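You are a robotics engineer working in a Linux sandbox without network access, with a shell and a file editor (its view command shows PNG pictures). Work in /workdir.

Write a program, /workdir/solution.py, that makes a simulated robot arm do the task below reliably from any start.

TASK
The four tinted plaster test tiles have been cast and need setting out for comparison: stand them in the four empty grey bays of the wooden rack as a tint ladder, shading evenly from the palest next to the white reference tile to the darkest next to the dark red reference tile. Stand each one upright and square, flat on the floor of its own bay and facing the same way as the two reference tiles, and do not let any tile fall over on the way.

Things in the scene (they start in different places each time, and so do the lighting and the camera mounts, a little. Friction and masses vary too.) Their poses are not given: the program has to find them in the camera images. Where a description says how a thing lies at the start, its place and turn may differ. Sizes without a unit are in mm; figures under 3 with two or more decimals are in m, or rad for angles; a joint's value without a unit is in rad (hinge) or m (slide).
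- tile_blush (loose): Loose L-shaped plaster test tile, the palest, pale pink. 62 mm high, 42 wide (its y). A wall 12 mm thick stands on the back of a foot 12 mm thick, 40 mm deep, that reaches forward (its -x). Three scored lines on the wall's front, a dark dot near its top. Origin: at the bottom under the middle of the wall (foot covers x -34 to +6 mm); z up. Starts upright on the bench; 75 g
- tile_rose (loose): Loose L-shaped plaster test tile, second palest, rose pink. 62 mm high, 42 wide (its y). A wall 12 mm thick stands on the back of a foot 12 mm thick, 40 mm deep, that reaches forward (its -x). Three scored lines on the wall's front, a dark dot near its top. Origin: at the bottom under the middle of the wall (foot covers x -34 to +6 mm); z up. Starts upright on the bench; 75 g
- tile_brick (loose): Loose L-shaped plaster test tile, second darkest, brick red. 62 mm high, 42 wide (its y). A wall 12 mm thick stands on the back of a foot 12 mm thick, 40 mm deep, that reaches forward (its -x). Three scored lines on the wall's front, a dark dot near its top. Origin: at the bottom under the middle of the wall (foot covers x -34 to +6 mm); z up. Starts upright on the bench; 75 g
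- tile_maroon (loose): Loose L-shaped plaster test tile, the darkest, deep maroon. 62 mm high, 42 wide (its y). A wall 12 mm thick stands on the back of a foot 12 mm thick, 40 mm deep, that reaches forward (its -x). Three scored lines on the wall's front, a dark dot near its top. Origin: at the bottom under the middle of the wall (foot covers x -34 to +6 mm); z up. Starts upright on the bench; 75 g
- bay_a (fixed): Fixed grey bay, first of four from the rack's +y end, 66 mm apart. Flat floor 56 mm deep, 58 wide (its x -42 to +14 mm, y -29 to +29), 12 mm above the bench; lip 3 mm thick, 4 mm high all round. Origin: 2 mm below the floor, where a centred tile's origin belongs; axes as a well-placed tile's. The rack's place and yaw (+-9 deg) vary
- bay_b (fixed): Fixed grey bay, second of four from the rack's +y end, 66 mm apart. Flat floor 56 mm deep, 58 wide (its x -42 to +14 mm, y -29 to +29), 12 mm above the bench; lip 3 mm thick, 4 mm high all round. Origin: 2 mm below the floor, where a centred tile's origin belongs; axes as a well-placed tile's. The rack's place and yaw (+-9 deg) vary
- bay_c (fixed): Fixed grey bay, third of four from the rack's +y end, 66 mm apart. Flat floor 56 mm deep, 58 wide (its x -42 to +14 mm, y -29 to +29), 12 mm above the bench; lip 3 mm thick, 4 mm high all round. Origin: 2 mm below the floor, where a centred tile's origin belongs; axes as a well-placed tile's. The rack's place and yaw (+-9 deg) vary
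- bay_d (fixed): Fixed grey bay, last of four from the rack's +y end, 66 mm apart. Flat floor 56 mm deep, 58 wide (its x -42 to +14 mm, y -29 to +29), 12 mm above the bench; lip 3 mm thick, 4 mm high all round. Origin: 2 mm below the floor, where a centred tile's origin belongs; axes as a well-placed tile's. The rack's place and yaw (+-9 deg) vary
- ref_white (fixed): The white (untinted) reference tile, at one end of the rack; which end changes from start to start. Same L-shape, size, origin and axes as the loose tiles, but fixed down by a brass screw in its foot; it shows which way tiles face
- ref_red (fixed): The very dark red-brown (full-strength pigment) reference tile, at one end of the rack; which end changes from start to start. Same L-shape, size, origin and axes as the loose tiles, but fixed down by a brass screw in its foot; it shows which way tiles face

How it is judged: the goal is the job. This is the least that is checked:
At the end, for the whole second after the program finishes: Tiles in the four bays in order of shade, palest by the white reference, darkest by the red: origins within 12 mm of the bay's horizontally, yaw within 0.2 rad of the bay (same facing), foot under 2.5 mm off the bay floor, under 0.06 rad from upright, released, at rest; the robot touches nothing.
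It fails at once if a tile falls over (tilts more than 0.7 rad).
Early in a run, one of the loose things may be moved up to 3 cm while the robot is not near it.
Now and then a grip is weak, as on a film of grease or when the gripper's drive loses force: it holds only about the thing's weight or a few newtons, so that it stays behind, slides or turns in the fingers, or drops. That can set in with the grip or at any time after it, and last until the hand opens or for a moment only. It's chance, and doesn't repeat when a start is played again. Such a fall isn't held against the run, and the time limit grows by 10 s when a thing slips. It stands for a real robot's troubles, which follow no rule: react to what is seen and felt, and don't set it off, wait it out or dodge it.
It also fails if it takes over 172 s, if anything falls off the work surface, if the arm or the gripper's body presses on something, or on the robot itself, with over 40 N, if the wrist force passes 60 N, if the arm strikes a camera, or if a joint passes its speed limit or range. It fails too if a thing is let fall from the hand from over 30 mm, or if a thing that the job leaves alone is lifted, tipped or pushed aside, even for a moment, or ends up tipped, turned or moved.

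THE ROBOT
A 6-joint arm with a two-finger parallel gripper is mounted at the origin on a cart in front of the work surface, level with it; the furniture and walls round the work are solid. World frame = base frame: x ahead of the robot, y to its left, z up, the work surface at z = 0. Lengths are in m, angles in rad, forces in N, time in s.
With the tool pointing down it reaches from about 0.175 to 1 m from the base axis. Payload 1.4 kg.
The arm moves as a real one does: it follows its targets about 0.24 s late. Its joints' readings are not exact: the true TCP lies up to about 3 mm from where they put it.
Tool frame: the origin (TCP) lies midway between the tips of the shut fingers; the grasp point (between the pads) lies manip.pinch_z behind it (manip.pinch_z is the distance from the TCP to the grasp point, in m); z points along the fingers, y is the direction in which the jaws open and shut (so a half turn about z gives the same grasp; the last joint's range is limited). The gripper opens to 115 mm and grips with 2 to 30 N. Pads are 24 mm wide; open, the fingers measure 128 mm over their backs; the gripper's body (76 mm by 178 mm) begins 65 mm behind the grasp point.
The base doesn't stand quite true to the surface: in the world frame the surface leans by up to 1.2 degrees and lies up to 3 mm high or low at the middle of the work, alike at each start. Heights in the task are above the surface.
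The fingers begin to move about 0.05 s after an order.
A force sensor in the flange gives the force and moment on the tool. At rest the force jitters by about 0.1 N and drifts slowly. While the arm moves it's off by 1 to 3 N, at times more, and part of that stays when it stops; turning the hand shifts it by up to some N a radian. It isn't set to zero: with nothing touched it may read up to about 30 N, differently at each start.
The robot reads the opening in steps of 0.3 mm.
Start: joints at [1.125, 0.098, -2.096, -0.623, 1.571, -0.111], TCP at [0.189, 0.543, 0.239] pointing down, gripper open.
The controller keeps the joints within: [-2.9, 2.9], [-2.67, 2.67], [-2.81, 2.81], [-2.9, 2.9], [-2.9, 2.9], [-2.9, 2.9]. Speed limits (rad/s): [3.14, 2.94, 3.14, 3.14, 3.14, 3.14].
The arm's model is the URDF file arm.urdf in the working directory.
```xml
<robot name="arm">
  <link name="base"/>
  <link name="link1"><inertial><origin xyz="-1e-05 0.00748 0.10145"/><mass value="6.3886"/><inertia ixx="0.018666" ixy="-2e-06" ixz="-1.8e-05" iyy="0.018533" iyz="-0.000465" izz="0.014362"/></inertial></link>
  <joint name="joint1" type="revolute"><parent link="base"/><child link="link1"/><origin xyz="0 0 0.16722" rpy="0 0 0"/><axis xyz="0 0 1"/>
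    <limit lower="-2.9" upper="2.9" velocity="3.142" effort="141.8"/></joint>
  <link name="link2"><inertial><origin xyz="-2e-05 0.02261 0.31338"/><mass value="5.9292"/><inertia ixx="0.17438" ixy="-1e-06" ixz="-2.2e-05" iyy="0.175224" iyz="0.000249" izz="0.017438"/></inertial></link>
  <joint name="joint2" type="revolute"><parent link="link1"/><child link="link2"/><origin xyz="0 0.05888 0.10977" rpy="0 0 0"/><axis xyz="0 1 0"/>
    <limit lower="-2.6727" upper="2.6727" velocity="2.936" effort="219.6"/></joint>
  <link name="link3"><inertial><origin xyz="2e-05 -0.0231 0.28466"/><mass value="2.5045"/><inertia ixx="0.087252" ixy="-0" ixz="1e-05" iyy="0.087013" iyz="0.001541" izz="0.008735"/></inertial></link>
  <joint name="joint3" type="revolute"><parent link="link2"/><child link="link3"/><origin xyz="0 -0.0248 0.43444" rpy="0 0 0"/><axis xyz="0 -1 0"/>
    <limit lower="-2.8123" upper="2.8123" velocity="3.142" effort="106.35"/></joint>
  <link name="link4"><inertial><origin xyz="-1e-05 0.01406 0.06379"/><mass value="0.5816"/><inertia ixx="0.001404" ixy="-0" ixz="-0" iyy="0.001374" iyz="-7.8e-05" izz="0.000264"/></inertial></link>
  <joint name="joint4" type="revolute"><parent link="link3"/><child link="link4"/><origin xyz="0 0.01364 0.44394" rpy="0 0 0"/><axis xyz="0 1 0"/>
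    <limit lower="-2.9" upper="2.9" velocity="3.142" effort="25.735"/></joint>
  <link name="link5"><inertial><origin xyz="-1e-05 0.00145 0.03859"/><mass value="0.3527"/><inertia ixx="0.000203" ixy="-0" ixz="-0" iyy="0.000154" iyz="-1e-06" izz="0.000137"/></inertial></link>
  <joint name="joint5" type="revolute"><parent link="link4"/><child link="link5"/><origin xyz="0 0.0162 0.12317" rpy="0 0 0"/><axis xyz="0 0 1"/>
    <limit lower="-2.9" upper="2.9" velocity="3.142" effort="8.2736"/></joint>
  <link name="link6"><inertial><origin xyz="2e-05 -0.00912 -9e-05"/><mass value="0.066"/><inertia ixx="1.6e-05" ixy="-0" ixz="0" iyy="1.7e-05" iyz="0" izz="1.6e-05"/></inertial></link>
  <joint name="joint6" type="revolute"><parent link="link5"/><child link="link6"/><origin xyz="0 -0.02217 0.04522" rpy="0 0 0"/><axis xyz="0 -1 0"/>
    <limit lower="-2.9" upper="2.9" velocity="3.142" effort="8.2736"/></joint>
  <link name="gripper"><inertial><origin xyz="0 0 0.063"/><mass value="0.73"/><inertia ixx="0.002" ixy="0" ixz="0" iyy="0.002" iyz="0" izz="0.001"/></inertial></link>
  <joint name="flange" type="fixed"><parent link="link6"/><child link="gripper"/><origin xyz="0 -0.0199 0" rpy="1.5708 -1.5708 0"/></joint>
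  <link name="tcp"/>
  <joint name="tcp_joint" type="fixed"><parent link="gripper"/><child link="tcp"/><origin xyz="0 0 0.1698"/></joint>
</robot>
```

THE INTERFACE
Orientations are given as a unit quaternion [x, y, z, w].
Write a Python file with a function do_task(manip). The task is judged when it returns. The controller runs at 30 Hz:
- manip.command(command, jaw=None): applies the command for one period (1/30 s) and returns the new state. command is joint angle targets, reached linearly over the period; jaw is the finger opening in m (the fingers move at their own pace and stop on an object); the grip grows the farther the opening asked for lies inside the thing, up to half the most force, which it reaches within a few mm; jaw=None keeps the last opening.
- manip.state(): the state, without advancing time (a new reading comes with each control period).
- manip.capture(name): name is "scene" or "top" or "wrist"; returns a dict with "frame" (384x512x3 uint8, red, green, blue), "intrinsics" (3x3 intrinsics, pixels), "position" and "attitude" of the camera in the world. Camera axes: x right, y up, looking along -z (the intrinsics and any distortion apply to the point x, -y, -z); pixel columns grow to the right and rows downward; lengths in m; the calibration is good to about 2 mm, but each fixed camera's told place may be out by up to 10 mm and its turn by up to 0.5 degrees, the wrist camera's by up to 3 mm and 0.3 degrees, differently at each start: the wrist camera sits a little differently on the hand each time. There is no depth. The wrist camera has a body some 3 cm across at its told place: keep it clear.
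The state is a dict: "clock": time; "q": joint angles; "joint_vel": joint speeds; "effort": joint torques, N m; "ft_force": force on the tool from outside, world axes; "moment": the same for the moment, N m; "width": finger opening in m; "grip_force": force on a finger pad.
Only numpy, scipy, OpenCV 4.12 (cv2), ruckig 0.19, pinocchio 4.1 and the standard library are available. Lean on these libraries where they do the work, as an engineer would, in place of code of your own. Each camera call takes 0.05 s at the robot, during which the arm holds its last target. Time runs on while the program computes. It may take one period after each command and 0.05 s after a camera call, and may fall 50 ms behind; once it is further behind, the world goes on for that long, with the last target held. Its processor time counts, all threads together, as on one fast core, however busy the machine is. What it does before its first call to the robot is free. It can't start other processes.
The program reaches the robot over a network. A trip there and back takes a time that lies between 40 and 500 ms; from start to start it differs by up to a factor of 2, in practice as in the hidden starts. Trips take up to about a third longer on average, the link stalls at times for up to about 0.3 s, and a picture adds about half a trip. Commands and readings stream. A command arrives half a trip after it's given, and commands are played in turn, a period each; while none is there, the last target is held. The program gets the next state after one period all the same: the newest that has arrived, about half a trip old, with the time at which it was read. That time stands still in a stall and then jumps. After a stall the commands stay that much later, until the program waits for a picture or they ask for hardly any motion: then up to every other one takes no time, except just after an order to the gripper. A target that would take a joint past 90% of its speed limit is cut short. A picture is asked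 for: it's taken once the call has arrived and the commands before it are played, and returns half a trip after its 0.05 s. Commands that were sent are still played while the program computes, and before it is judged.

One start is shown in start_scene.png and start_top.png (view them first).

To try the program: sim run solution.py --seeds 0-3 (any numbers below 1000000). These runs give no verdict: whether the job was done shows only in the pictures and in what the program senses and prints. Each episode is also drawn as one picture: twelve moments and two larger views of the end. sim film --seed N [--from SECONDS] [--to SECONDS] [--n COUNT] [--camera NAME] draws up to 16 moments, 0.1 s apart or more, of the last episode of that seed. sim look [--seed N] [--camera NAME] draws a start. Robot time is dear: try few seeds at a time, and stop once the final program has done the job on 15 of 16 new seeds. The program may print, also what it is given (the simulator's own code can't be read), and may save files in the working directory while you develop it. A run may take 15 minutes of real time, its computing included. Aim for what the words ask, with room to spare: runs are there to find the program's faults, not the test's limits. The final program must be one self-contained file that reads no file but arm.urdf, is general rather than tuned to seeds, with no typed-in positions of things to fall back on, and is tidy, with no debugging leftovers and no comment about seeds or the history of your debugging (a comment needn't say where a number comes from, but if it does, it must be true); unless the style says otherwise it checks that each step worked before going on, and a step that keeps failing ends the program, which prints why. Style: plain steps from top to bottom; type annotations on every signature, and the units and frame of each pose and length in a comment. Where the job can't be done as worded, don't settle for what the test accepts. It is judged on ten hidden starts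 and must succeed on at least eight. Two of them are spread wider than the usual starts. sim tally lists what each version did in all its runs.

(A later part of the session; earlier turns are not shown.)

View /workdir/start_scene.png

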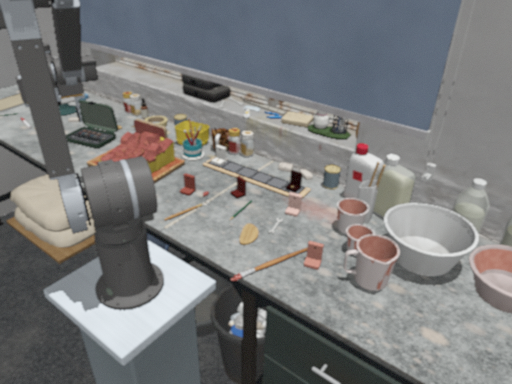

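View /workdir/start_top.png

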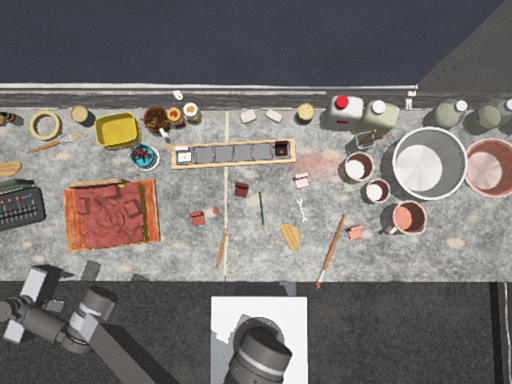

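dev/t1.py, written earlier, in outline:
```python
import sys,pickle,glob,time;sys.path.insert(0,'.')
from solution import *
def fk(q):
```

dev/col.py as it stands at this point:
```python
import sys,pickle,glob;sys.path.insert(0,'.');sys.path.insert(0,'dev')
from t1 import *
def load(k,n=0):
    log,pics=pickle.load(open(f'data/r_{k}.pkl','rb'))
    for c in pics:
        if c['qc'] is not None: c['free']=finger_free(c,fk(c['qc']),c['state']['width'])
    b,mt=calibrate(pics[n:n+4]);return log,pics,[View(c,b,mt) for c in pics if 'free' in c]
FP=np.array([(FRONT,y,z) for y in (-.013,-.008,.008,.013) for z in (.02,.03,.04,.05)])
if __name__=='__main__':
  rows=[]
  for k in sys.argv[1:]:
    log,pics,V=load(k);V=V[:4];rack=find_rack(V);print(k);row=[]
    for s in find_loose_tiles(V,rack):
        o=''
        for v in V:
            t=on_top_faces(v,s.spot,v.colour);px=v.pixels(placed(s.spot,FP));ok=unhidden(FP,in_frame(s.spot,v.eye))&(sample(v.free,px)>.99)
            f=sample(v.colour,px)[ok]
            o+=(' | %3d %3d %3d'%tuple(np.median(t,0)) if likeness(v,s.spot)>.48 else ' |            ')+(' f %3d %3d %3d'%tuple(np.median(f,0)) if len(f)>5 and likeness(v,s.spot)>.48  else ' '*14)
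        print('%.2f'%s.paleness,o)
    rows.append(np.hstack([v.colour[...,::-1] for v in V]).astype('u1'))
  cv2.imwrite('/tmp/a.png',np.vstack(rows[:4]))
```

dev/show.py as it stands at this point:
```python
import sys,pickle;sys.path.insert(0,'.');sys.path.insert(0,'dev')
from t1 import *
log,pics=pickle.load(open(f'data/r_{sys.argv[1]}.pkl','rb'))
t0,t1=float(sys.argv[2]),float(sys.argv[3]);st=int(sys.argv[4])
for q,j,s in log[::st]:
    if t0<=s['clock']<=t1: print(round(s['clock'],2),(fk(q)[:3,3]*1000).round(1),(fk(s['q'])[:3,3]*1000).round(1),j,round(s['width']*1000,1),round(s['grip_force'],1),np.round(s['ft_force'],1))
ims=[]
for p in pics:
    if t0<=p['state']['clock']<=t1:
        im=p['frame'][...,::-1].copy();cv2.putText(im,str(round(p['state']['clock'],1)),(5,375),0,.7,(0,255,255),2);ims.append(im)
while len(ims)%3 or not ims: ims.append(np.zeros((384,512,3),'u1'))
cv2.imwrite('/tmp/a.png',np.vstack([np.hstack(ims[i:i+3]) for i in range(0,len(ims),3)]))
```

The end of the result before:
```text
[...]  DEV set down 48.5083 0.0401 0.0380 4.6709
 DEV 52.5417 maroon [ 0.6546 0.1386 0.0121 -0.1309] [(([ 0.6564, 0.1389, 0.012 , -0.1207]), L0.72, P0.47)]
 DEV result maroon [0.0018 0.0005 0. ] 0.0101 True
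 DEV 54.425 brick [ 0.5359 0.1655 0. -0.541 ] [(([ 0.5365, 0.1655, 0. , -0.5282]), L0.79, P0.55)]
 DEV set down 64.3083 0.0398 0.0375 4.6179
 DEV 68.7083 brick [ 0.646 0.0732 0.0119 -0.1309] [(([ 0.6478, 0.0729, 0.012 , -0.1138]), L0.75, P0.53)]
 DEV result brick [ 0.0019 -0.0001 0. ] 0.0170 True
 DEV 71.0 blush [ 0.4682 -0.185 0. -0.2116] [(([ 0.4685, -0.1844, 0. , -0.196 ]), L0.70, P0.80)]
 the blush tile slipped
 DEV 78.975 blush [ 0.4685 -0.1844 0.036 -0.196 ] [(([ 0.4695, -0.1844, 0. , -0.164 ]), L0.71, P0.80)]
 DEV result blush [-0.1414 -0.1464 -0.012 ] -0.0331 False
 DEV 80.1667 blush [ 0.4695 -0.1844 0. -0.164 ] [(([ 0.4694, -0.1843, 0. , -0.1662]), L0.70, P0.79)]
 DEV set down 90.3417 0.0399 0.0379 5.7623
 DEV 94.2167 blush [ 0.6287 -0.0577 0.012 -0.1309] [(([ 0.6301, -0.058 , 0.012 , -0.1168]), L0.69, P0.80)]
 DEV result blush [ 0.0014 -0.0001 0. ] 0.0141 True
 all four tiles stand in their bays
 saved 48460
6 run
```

```bash
cd /workdir; cat > dev/col.py <<'E'
import sys,pickle,glob;sys.path.insert(0,'.');sys.path.insert(0,'dev')
from t1 import *
def load(k,n=0,N=5):
    log,pics=pickle.load(open(f'data/r_{k}.pkl','rb'))
    for c in pics:
        if c['qc'] is not None: c['free']=finger_free(c,fk(c['qc']),c['state']['width'])
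    b,mt=calibrate(pics[n:n+N]);return log,pics,[View(c,b,mt) for c in pics if 'free' in c]
if __name__=='__main__':
  rows=[];D={}
  for k in sys.argv[1:]:
    log,pics,V=load(k);V=V[:5];rack=find_rack(V);print(k);row=[];D[k]=[]
    for s in find_loose_tiles(V,rack):
        o='';d=[]
        for v in V:
            t=on_tile(v,s.spot,TOP_POINTS,v.colour);f=on_tile(v,s.spot,FRONT_POINTS,v.colour);ok=likeness(v,s.spot)>.48
            o+=(' | %3d %3d %3d'%tuple(np.median(t,0)) if ok else ' |            ')+(' f %3d %3d %3d'%tuple(np.median(f,0)) if len(f)>7 and ok else ' '*14)
        print('%.2f'%s.paleness,o)
    rows.append(np.hstack([v.colour[...,::-1] for v in V[:4]]).astype('u1'))
  cv2.imwrite('/tmp/a.png',np.vstack(rows[:4]))
E
python3 dev/col.py 24351 56459 18200 50990 112723 48460; python3 dev/show.py 50990 76.5 83 3 ; grep "DEV sag" dev/last.log | tail -n 32;  python3 dev/show.py 48460 74 77.5 3; python3 dev/col.py 24351 56459 18200 50990 >/dev/null
```

View /tmp/a.png

```text
24351
0.83  |                           | 234 198 184 f 111  91  85 | 247 225 215 f 121 100  94 | 166 137 129 f 104  86  81 |                          
0.65  |                           | 216 144 127 f  97  66  59 | 201 128 112               |                           |                          
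0.52  |                           | 146  73  61 f  65  37  33 | 172  97  85 f  78  48  44 | 186 102  90 f  79  48  44 |                          
0.48  |                           |                           |                           |                           | 123  68  64 f  95  55  53
56459
0.79  | 231 193 177               | 112  90  83 f  88  71  66 | 224 178 162 f 118  93  85 |                           | 194 163 151 f 178 142 132
0.65  |                           | 194 126 111 f 124  83  74 | 205 133 117 f 120  82  73 | 117  81  74 f  86  62  56 |                          
0.54  | 143  76  66 f  75  50  46 | 146  80  70 f  79  53  48 | 145  75  65 f  92  55  49 | 160  87  76 f 105  65  58 |                          
0.50  |                           |                           |  76  23  20               |                           | 104  57  54 f  65  45  42
18200
0.85  | 200 202 196 f  83  71  66 | 187 185 170 f  81  68  63 | 191 182 167 f  85  70  65 |                           | 215 217 216 f  86  73  69
0.71  |                           | 187 158 141 f  97  73  65 | 197 142 124 f  92  66  59 | 216 162 142 f 103  71  64 |                          
0.55  |                           | 158  86  75 f  72  44  39 | 176 101  89 f  71  50  45 | 206 122 109 f  92  61  56 |                          
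0.53  |                           |  84  42  39 f  51  34  33 |                           |                           | 114  62  58 f  74  47  45
50990
0.81  |                           |                           | 212 193 177 f  80  64  58 | 224 212 194 f 100  85  78 |                          
0.68  | 206 138 120 f  91  68  62 | 196 147 130 f  84  64  58 | 209 141 123 f  80  57  52 | 227 165 146 f  99  76  69 |                          
0.56  |                           | 148  80  69 f  58  45  42 | 168  95  83 f  66  50  46 | 182 107  95 f  73  57  54 |                          
0.43  | 108  60  56 f  51  43  41 |  82  32  29 f  33  21  19 |                           |                           | 115  64  60 f  57  48  46
112723
0.78  | 240 216 190 f  96  74  66 | 233 213 188 f  90  69  61 | 232 194 169 f  89  68  60 |                           | 244 232 214 f  90  71  63
0.63  | 240 167 141 f  84  52  43 | 220 137 114 f  80  49  41 |                           |                           | 243 172 146 f  83  52  44
0.48  |                           |                           | 187 101  84 f  58  26  20 | 207 113  95 f  63  31  26 |                          
0.34  |  87  26  21 f  29   9   7 |  96  37  32 f  29   8   7 | 110  49  43 f  31   9   8 | 130  64  57 f  34  12  10 |                          
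48460
0.79  |                           | 224 179 161 f 107  84  75 | 234 195 176 f 124  98  88 | 249 225 208 f 145 115 105 |                          
0.63  |                           | 194 119 101 f 101  66  57 | 202 126 106 f  87  54  46 | 223 143 122 f 100  63  54 |                          
0.48  | 158  76  62 f  72  34  27 | 142  68  55 f  75  39  31 | 136  62  50               |                           | 171  87  73 f  79  40  33
0.37  |                           |  86  33  29 f  36  11  10 |  81  27  23 f  34  10   9 |  94  35  30 f  37  13  10 |  43  18  16 f  33  13  11
76.53 [433.9 -52.5  41.7] [434.1 -52.5  42. ] 0.0 39.9 0.0 [3.1 4.9 5.9]
76.59 [433.9 -52.5  41.7] [434.  -52.5  41.9] 0.0 33.6 0.0 [3.2 4.6 5.9]
76.75 [433.9 -52.5  41.7] [433.9 -52.5  41.8] 0.0 12.1 15.0 [2.7 4.3 6. ]
76.83 [433.9 -52.5  42.4] [434.  -52.5  41.8] 0.0 12.1 15.0 [2.6 4.8 6.4]
76.92 [433.9 -52.6  46.7] [434.  -52.5  41.8] 0.0 12.1 15.0 [2.3 4.9 6.8]
77.04 [433.9 -52.7  55.7] [434.  -52.5  41.8] 0.0 12.1 15.0 [2.3 4.5 6.9]
77.1 [433.9 -52.8  66.1] [434.  -52.5  41.8] 0.0 12.1 15.0 [2.7 4.7 6.9]
77.25 [433.9 -53.   74.1] [433.5 -52.4  41.9] 0.0 12.1 15.0 [2.3 5.1 4.9]
77.34 [434.  -53.   77.4] [433.4 -52.3  44.6] 0.0 12.1 15.0 [3.  5.1 4.5]
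77.45 [434.  -53.   77.7] [434.  -52.5  52. ] 0.0 12.1 15.0 [3.4 5.4 4.9]
77.52 [434.  -53.   77.7] [434.2 -52.6  58. ] 0.0 12.1 15.0 [3.4 4.8 3.8]
77.62 [434.  -53.   77.7] [434.9 -52.8  67.4] 0.0 12.1 15.0 [3.  3.5 5.4]
77.73 [434.  -53.   77.7] [435.2 -52.9  74.8] 0.0 12.1 15.0 [3.3 4.4 4.6]
77.84 [434.  -53.   77.7] [434.7 -52.8  76.8] 0.0 12.1 15.0 [3.7 4.4 5. ]
77.95 [434.  -53.   77.7] [433.9 -52.8  76.7] 0.0 12.1 15.0 [3.8 4.8 4.9]
78.38 [434.  -53.   77.7] [433.8 -53.   77.4] 0.0 12.1 15.0 [3.4 4.9 5. ]
78.49 [434.  -53.   77.7] [433.8 -53.   77.5] 0.0 12.1 15.0 [3.5 4.9 4.7]
78.62 [433.9 -53.   76.7] [433.9 -53.   77.6] 0.0 12.1 15.0 [3.4 4.7 4.7]
78.71 [433.9 -52.9  73.5] [433.9 -53.   77.6] 0.0 12.1 15.0 [3.3 4.7 4.7]
78.8 [433.9 -52.9  69.5] [433.9 -53.   77.6] 0.0 12.1 15.0 [3.2 4.4 4.5]
78.9 [433.9 -52.8  65.5] [433.9 -53.   77.6] 0.0 12.1 15.0 [3.3 4.6 4.7]
79.01 [433.9 -52.8  61.5] [434.2 -53.1  77.5] 0.0 12.1 15.0 [3.3 4.9 4.9]
79.1 [433.9 -52.7  57.5] [434.6 -53.2  75.7] 0.0 12.1 15.0 [2.9 4.3 4.9]
79.2 [433.9 -52.7  53.7] [434.4 -53.2  72. ] 0.0 12.1 15.0 [3.3 3.8 4.8]
79.31 [433.9 -52.6  51.5] [434.1 -53.   67.3] 0.0 12.1 15.0 [4.2 4.9 5.4]
79.38 [433.9 -52.6  51.2] [433.9 -53.   64.2] 0.0 12.1 15.0 [3.  5.1 5.6]
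79.5 [433.9 -52.6  51. ] [433.8 -53.   59.7] 0.0 12.1 15.0 [3.  4.7 5. ]
79.62 [433.9 -52.6  50.6] [433.6 -52.9  55.3] 0.0 12.1 15.0 [3.4 4.2 5.1]
79.72 [433.9 -52.6  50.2] [433.4 -52.9  52.6] 0.0 12.1 15.0 [3.7 4.3 5.3]
79.76 [433.9 -52.6  49.8] [433.4 -52.8  52. ] 0.0 12.1 15.0 [2.9 4.5 5.3]
79.91 [433.9 -52.6  49.4] [433.7 -52.8  51.4] 0.0 12.1 15.0 [2.9 4.8 5.4]
80.01 [433.9 -52.6  49. ] [433.8 -52.7  51.1] 0.0 12.1 15.0 [3.  4.6 5.1]
80.1 [433.9 -52.6  48.6] [433.8 -52.6  50.7] 0.0 12.1 15.0 [2.9 4.5 5.2]
80.21 [433.9 -52.6  48.2] [433.7 -52.5  50. ] 0.0 12.1 15.0 [3.  4.4 4.8]
80.32 [433.9 -52.6  47.8] [433.8 -52.5  49.6] 0.0 12.1 15.0 [3.3 4.3 4.7]
80.41 [433.9 -52.6  47.4] [433.9 -52.6  49.2] 0.0 12.1 15.0 [3.4 4.7 4.8]
80.52 [433.9 -52.6  47. ] [433.9 -52.6  48.8] 0.0 12.1 15.0 [3.3 4.5 4.8]
80.61 [433.9 -52.6  46.6] [433.9 -52.6  48.4] 0.0 12.1 15.0 [3.1 4.8 4.9]
80.69 [433.9 -52.6  46.2] [433.9 -52.6  48.1] 0.0 12.1 15.0 [3.2 4.2 5.2]
80.77 [433.9 -52.5  45.8] [433.9 -52.6  47.8] 0.0 12.1 15.0 [3.4 4.6 4.9]
80.91 [433.9 -52.5  45.4] [433.9 -52.6  47.3] 0.0 12.1 15.0 [3.2 4.6 5.1]
81.0 [433.9 -52.5  45. ] [433.9 -52.6  46.9] 0.0 12.1 15.0 [2.9 4.1 5.4]
81.09 [433.9 -52.5  44.6] [433.9 -52.6  46.5] 0.0 12.1 15.0 [3.2 4.5 5.4]
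81.21 [433.9 -52.5  44.2] [433.9 -52.5  46.1] 0.0 12.1 15.0 [3.3 4.5 5.5]
81.31 [433.9 -52.5  43.8] [433.9 -52.5  45.7] 0.0 12.1 15.0 [3.2 4.7 5.4]
81.33 [433.9 -52.5  43.4] [433.9 -52.5  45.6] 0.0 12.1 15.0 [3.3 4.7 5.4]
81.49 [433.9 -52.5  43. ] [433.9 -52.5  44.9] 0.0 12.1 15.0 [3.4 4.8 5.3]
81.61 [433.9 -52.5  42.6] [433.9 -52.5  44.5] 0.0 12.1 15.0 [3.5 5.  5.4]
81.69 [433.9 -52.5  42.2] [433.9 -52.5  44.2] 0.0 12.1 15.0 [3.2 5.2 5.1]
81.8 [433.9 -52.5  41.8] [433.9 -52.5  44. ] 0.0 12.1 15.0 [3.6 4.9 5. ]
81.88 [433.9 -52.5  41.4] [434.  -52.5  43.7] 0.0 12.1 15.0 [3.6 5.3 5. ]
82.02 [433.9 -52.5  41. ] [433.9 -52.5  43.2] 0.0 12.1 15.0 [3.8 4.9 5.2]
82.11 [433.9 -52.5  40.6] [433.9 -52.5  42.8] 0.0 12.1 15.0 [3.3 4.8 4.9]
82.19 [433.9 -52.5  40.2] [433.9 -52.5  42.5] 0.0 12.1 15.0 [3.4 5.  4.9]
82.28 [433.9 -52.5  39.8] [433.9 -52.5  42.1] 0.0 12.1 15.0 [3.2 5.  4.8]
82.39 [433.9 -52.5  39.4] [434.  -52.5  41.8] 0.0 12.1 15.0 [2.9 5.  6.4]
82.51 [433.9 -52.4  39.1] [434.5 -52.6  41.8] 0.0 12.1 15.0 [ 2.   4.8 11.3]
82.61 [433.9 -52.4  39.1] [435.  -52.8  41.7] 0.0 12.1 15.0 [ 1.1  5.3 14. ]
82.72 [433.9 -52.5  39.9] [435.4 -52.9  41.7] 0.0 12.1 15.0 [ 0.6  4.9 17.4]
82.81 [433.9 -52.5  41.4] [435.8 -53.   41.7] 0.0 12.1 15.0 [-0.3  5.1 20.2]
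82.92 [433.9 -52.5  41.7] [436.3 -53.1  41.7] 0.0 12.1 15.1 [-1.1  4.9 23.3]
 DEV sag 66.1917 [ 0. 0. -0.003] 0.5637 14.9998
 DEV sag 68.7583 [-0.0005 -0. -0.0025] 0.5186 14.9996
 DEV sag 82.15 [-0.0005 -0. -0.0005] 0.6464 14.9795
 DEV sag 84.8167 [-0.0005 -0. 0. ] 0.6046 14.9794
 DEV sag 100.15 [-0.0005 0. 0.002 ] 0.6540 14.9841
 DEV sag 104.4333 [-0.0005 -0. 0.002 ] 0.6702 14.9838
 DEV sag 22.1833 [0. 0. 0.001] 0.5222 14.9809
 DEV sag 24.625 [0. 0. 0.002] 0.5013 14.9804
 DEV sag 38.5667 [0. 0. 0.0005] 0.5863 14.9774
 DEV sag 41.8083 [0. 0. 0.002] 0.5537 14.9782
 DEV sag 57.4167 [-0.0005 -0. 0.002 ] 0.5365 14.9762
 DEV sag 62.3833 [-0.0015 0. -0.008 ] 0.5446 14.9747
 DEV sag 78.3167 [-0.0015 0. -0.0075] 0.5823 14.9834
 DEV sag 93.4333 [-0.0005 0. 0.002 ] 0.6051 14.9848
 DEV sag 96.5333 [-0.0005 -0. 0.002 ] 0.5917 14.9848
 DEV sag 21.125 [-0.0005 0. -0.0005] 0.6647 14.9810
 DEV sag 24.95 [0. 0. 0.002] 0.5799 14.9805
 DEV sag 37.6417 [-0.0005 -0. 0. ] 0.5725 14.9752
 DEV sag 41.1 [-0.0005 0. 0.002 ] 0.6570 14.9737
 DEV sag 55.9833 [0. 0. 0.002] 0.5994 14.9783
 DEV sag 59.8083 [-0.0005 0. 0.002 ] 0.5767 14.9776
 DEV sag 74.7667 [-0.0005 -0. -0.0005] 0.7077 14.9684
 DEV sag 78.3417 [-0.0005 0. 0.002 ] 0.6865 14.9684
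 DEV sag 26.425 [ 0. 0. -0.0025] 0.5181 14.9845
 DEV sag 30.7417 [0. 0. 0.002] 0.6969 14.9846
 DEV sag 43.675 [0. 0. 0.0005] 0.6444 14.9834
 DEV sag 46.4083 [0. 0. 0.002] 0.6221 14.9836
 DEV sag 59.5167 [0. 0. 0.002] 0.5303 14.9807
 DEV sag 62.1667 [-0.0005 0. 0.002 ] 0.6784 14.9807
 DEV sag 76.1167 [ 0.0005 0. -0.0215] 0.2497 0.0
 DEV sag 85.1583 [0. 0. 0.] 0.4842 14.9794
 DEV sag 88.2083 [-0.0005 0. 0.0015] 0.6440 14.9793
74.11 [ 468.5 -184.9   40.2] [ 467.8 -184.5   41.8] 0.04 39.9 0.0 [-4.9 -8.8  0.5]
74.21 [ 468.5 -184.9   40.2] [ 468.  -184.6   40.7] 0.04 39.9 0.0 [-4.8 -8.4  0.3]
74.29 [ 468.5 -184.9   40.2] [ 468.4 -184.8   40.7] 0.0 39.9 0.0 [-5.2 -8.8  0.6]
74.4 [ 468.5 -184.9   40.2] [ 468.6 -185.    40.7] 0.0 39.9 0.0 [-5.4 -8.7  0.3]
74.47 [ 468.5 -184.9   40.2] [ 468.6 -185.    40.7] 0.0 35.6 0.0 [-5.2 -8.7  0.5]
74.61 [ 468.5 -184.9   40.2] [ 468.6 -184.9   40.5] 0.0 16.4 0.0 [-5.1 -8.5  0.6]
74.69 [ 468.5 -184.9   40.4] [ 468.6 -184.9   40.4] 0.0 12.1 15.0 [-5.6 -8.2  1.5]
74.8 [ 468.5 -185.    43.3] [ 468.6 -185.    40.4] 0.0 12.1 15.0 [-5.7 -8.2  1.4]
74.91 [ 468.5 -185.1   50.9] [ 468.6 -185.    40.4] 0.0 12.1 3.7 [-5.  -8.2  0.9]
75.0 [ 468.5 -185.2   61.3] [ 468.6 -185.    40.3] 0.0 12.1 3.4 [-5.2 -8.2  0.9]
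75.11 [ 468.5 -185.3   70.5] [ 468.4 -184.8   40.3] 0.0 12.1 3.4 [-4.9 -8.2 -0.4]
75.19 [ 468.6 -185.4   75.4] [ 468.  -184.6   42. ] 0.0 12.1 3.4 [-4.7 -7.8 -0.6]
75.31 [ 468.6 -185.4   76.2] [ 468.4 -184.9   49.8] 0.0 12.1 3.4 [-4.7 -8.4 -0.1]
75.41 [ 468.6 -185.4   76.2] [ 469.1 -185.2   59.6] 0.0 11.8 3.4 [-4.9 -8.6  0. ]
75.5 [ 468.6 -185.4   76.2] [ 469.7 -185.5   68.1] 0.0 2.6 0.0 [-5.4 -8.5  1.3]
75.61 [ 468.6 -185.4   76.2] [ 469.8 -185.6   74. ] 0.0 0.6 0.0 [-5.2 -8.9  0.6]
75.71 [ 468.6 -185.4   76.2] [ 469.3 -185.3   75.4] 0.0 0.6 0.0 [-5.2 -8.4  0.4]
75.78 [ 468.6 -185.4   76.2] [ 468.9 -185.1   75.3] 0.0 0.6 0.0 [-5.2 -8.5  0.3]
76.22 [ 468.6 -185.4   76.2] [ 468.5 -185.4   76. ] 0.04 0.6 0.0 [-5.2 -8.3  0.1]
76.31 [ 468.6 -185.4   76.2] [ 468.6 -185.4   76.1] 0.04 0.6 0.0 [-5.  -8.4  0.6]
76.39 [ 468.6 -185.4   76.2] [ 468.6 -185.4   76.2] 0.04 5.7 0.0 [-4.8 -8.4  0.4]
76.52 [ 468.6 -185.4   76.2] [ 468.5 -185.4   76.2] 0.04 24.1 0.0 [-4.6 -8.4  0.2]
76.61 [ 468.6 -185.4   76.2] [ 468.5 -185.4   76.2] 0.04 36.7 0.0 [-5.  -8.5  0.4]
76.69 [ 468.6 -185.4   76.4] [ 468.5 -185.4   76.2] 0.04 39.3 0.0 [-4.9 -8.5  0.3]
76.81 [ 468.6 -185.5   79. ] [ 468.5 -185.4   76.2] 0.04 39.9 0.0 [-5.  -8.3  0.1]
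76.91 [ 468.6 -185.5   83.1] [ 468.5 -185.4   76.2] 0.04 39.9 0.0 [-5.  -8.3  0.4]
77.02 [ 468.6 -185.6   85.1] [ 468.4 -185.4   76.3] 0.04 39.9 0.0 [-4.8 -8.1  0.3]
77.12 [ 468.6 -185.6   85.2] [ 468.2 -185.2   77.1] 0.04 39.9 0.0 [-5.  -8.5  0.2]
77.22 [ 468.6 -185.6   85.2] [ 468.1 -185.2   79.7] 0.04 39.9 0.0 [-5.3 -8.5  0.6]
77.31 [ 468.6 -185.6   85.2] [ 468.2 -185.3   82.6] 0.04 39.9 0.0 [-4.5 -8.6  0.6]
77.42 [ 468.6 -185.6   85.2] [ 468.5 -185.5   84.6] 0.04 39.9 0.0 [-5.4 -8.7  0.7]
```

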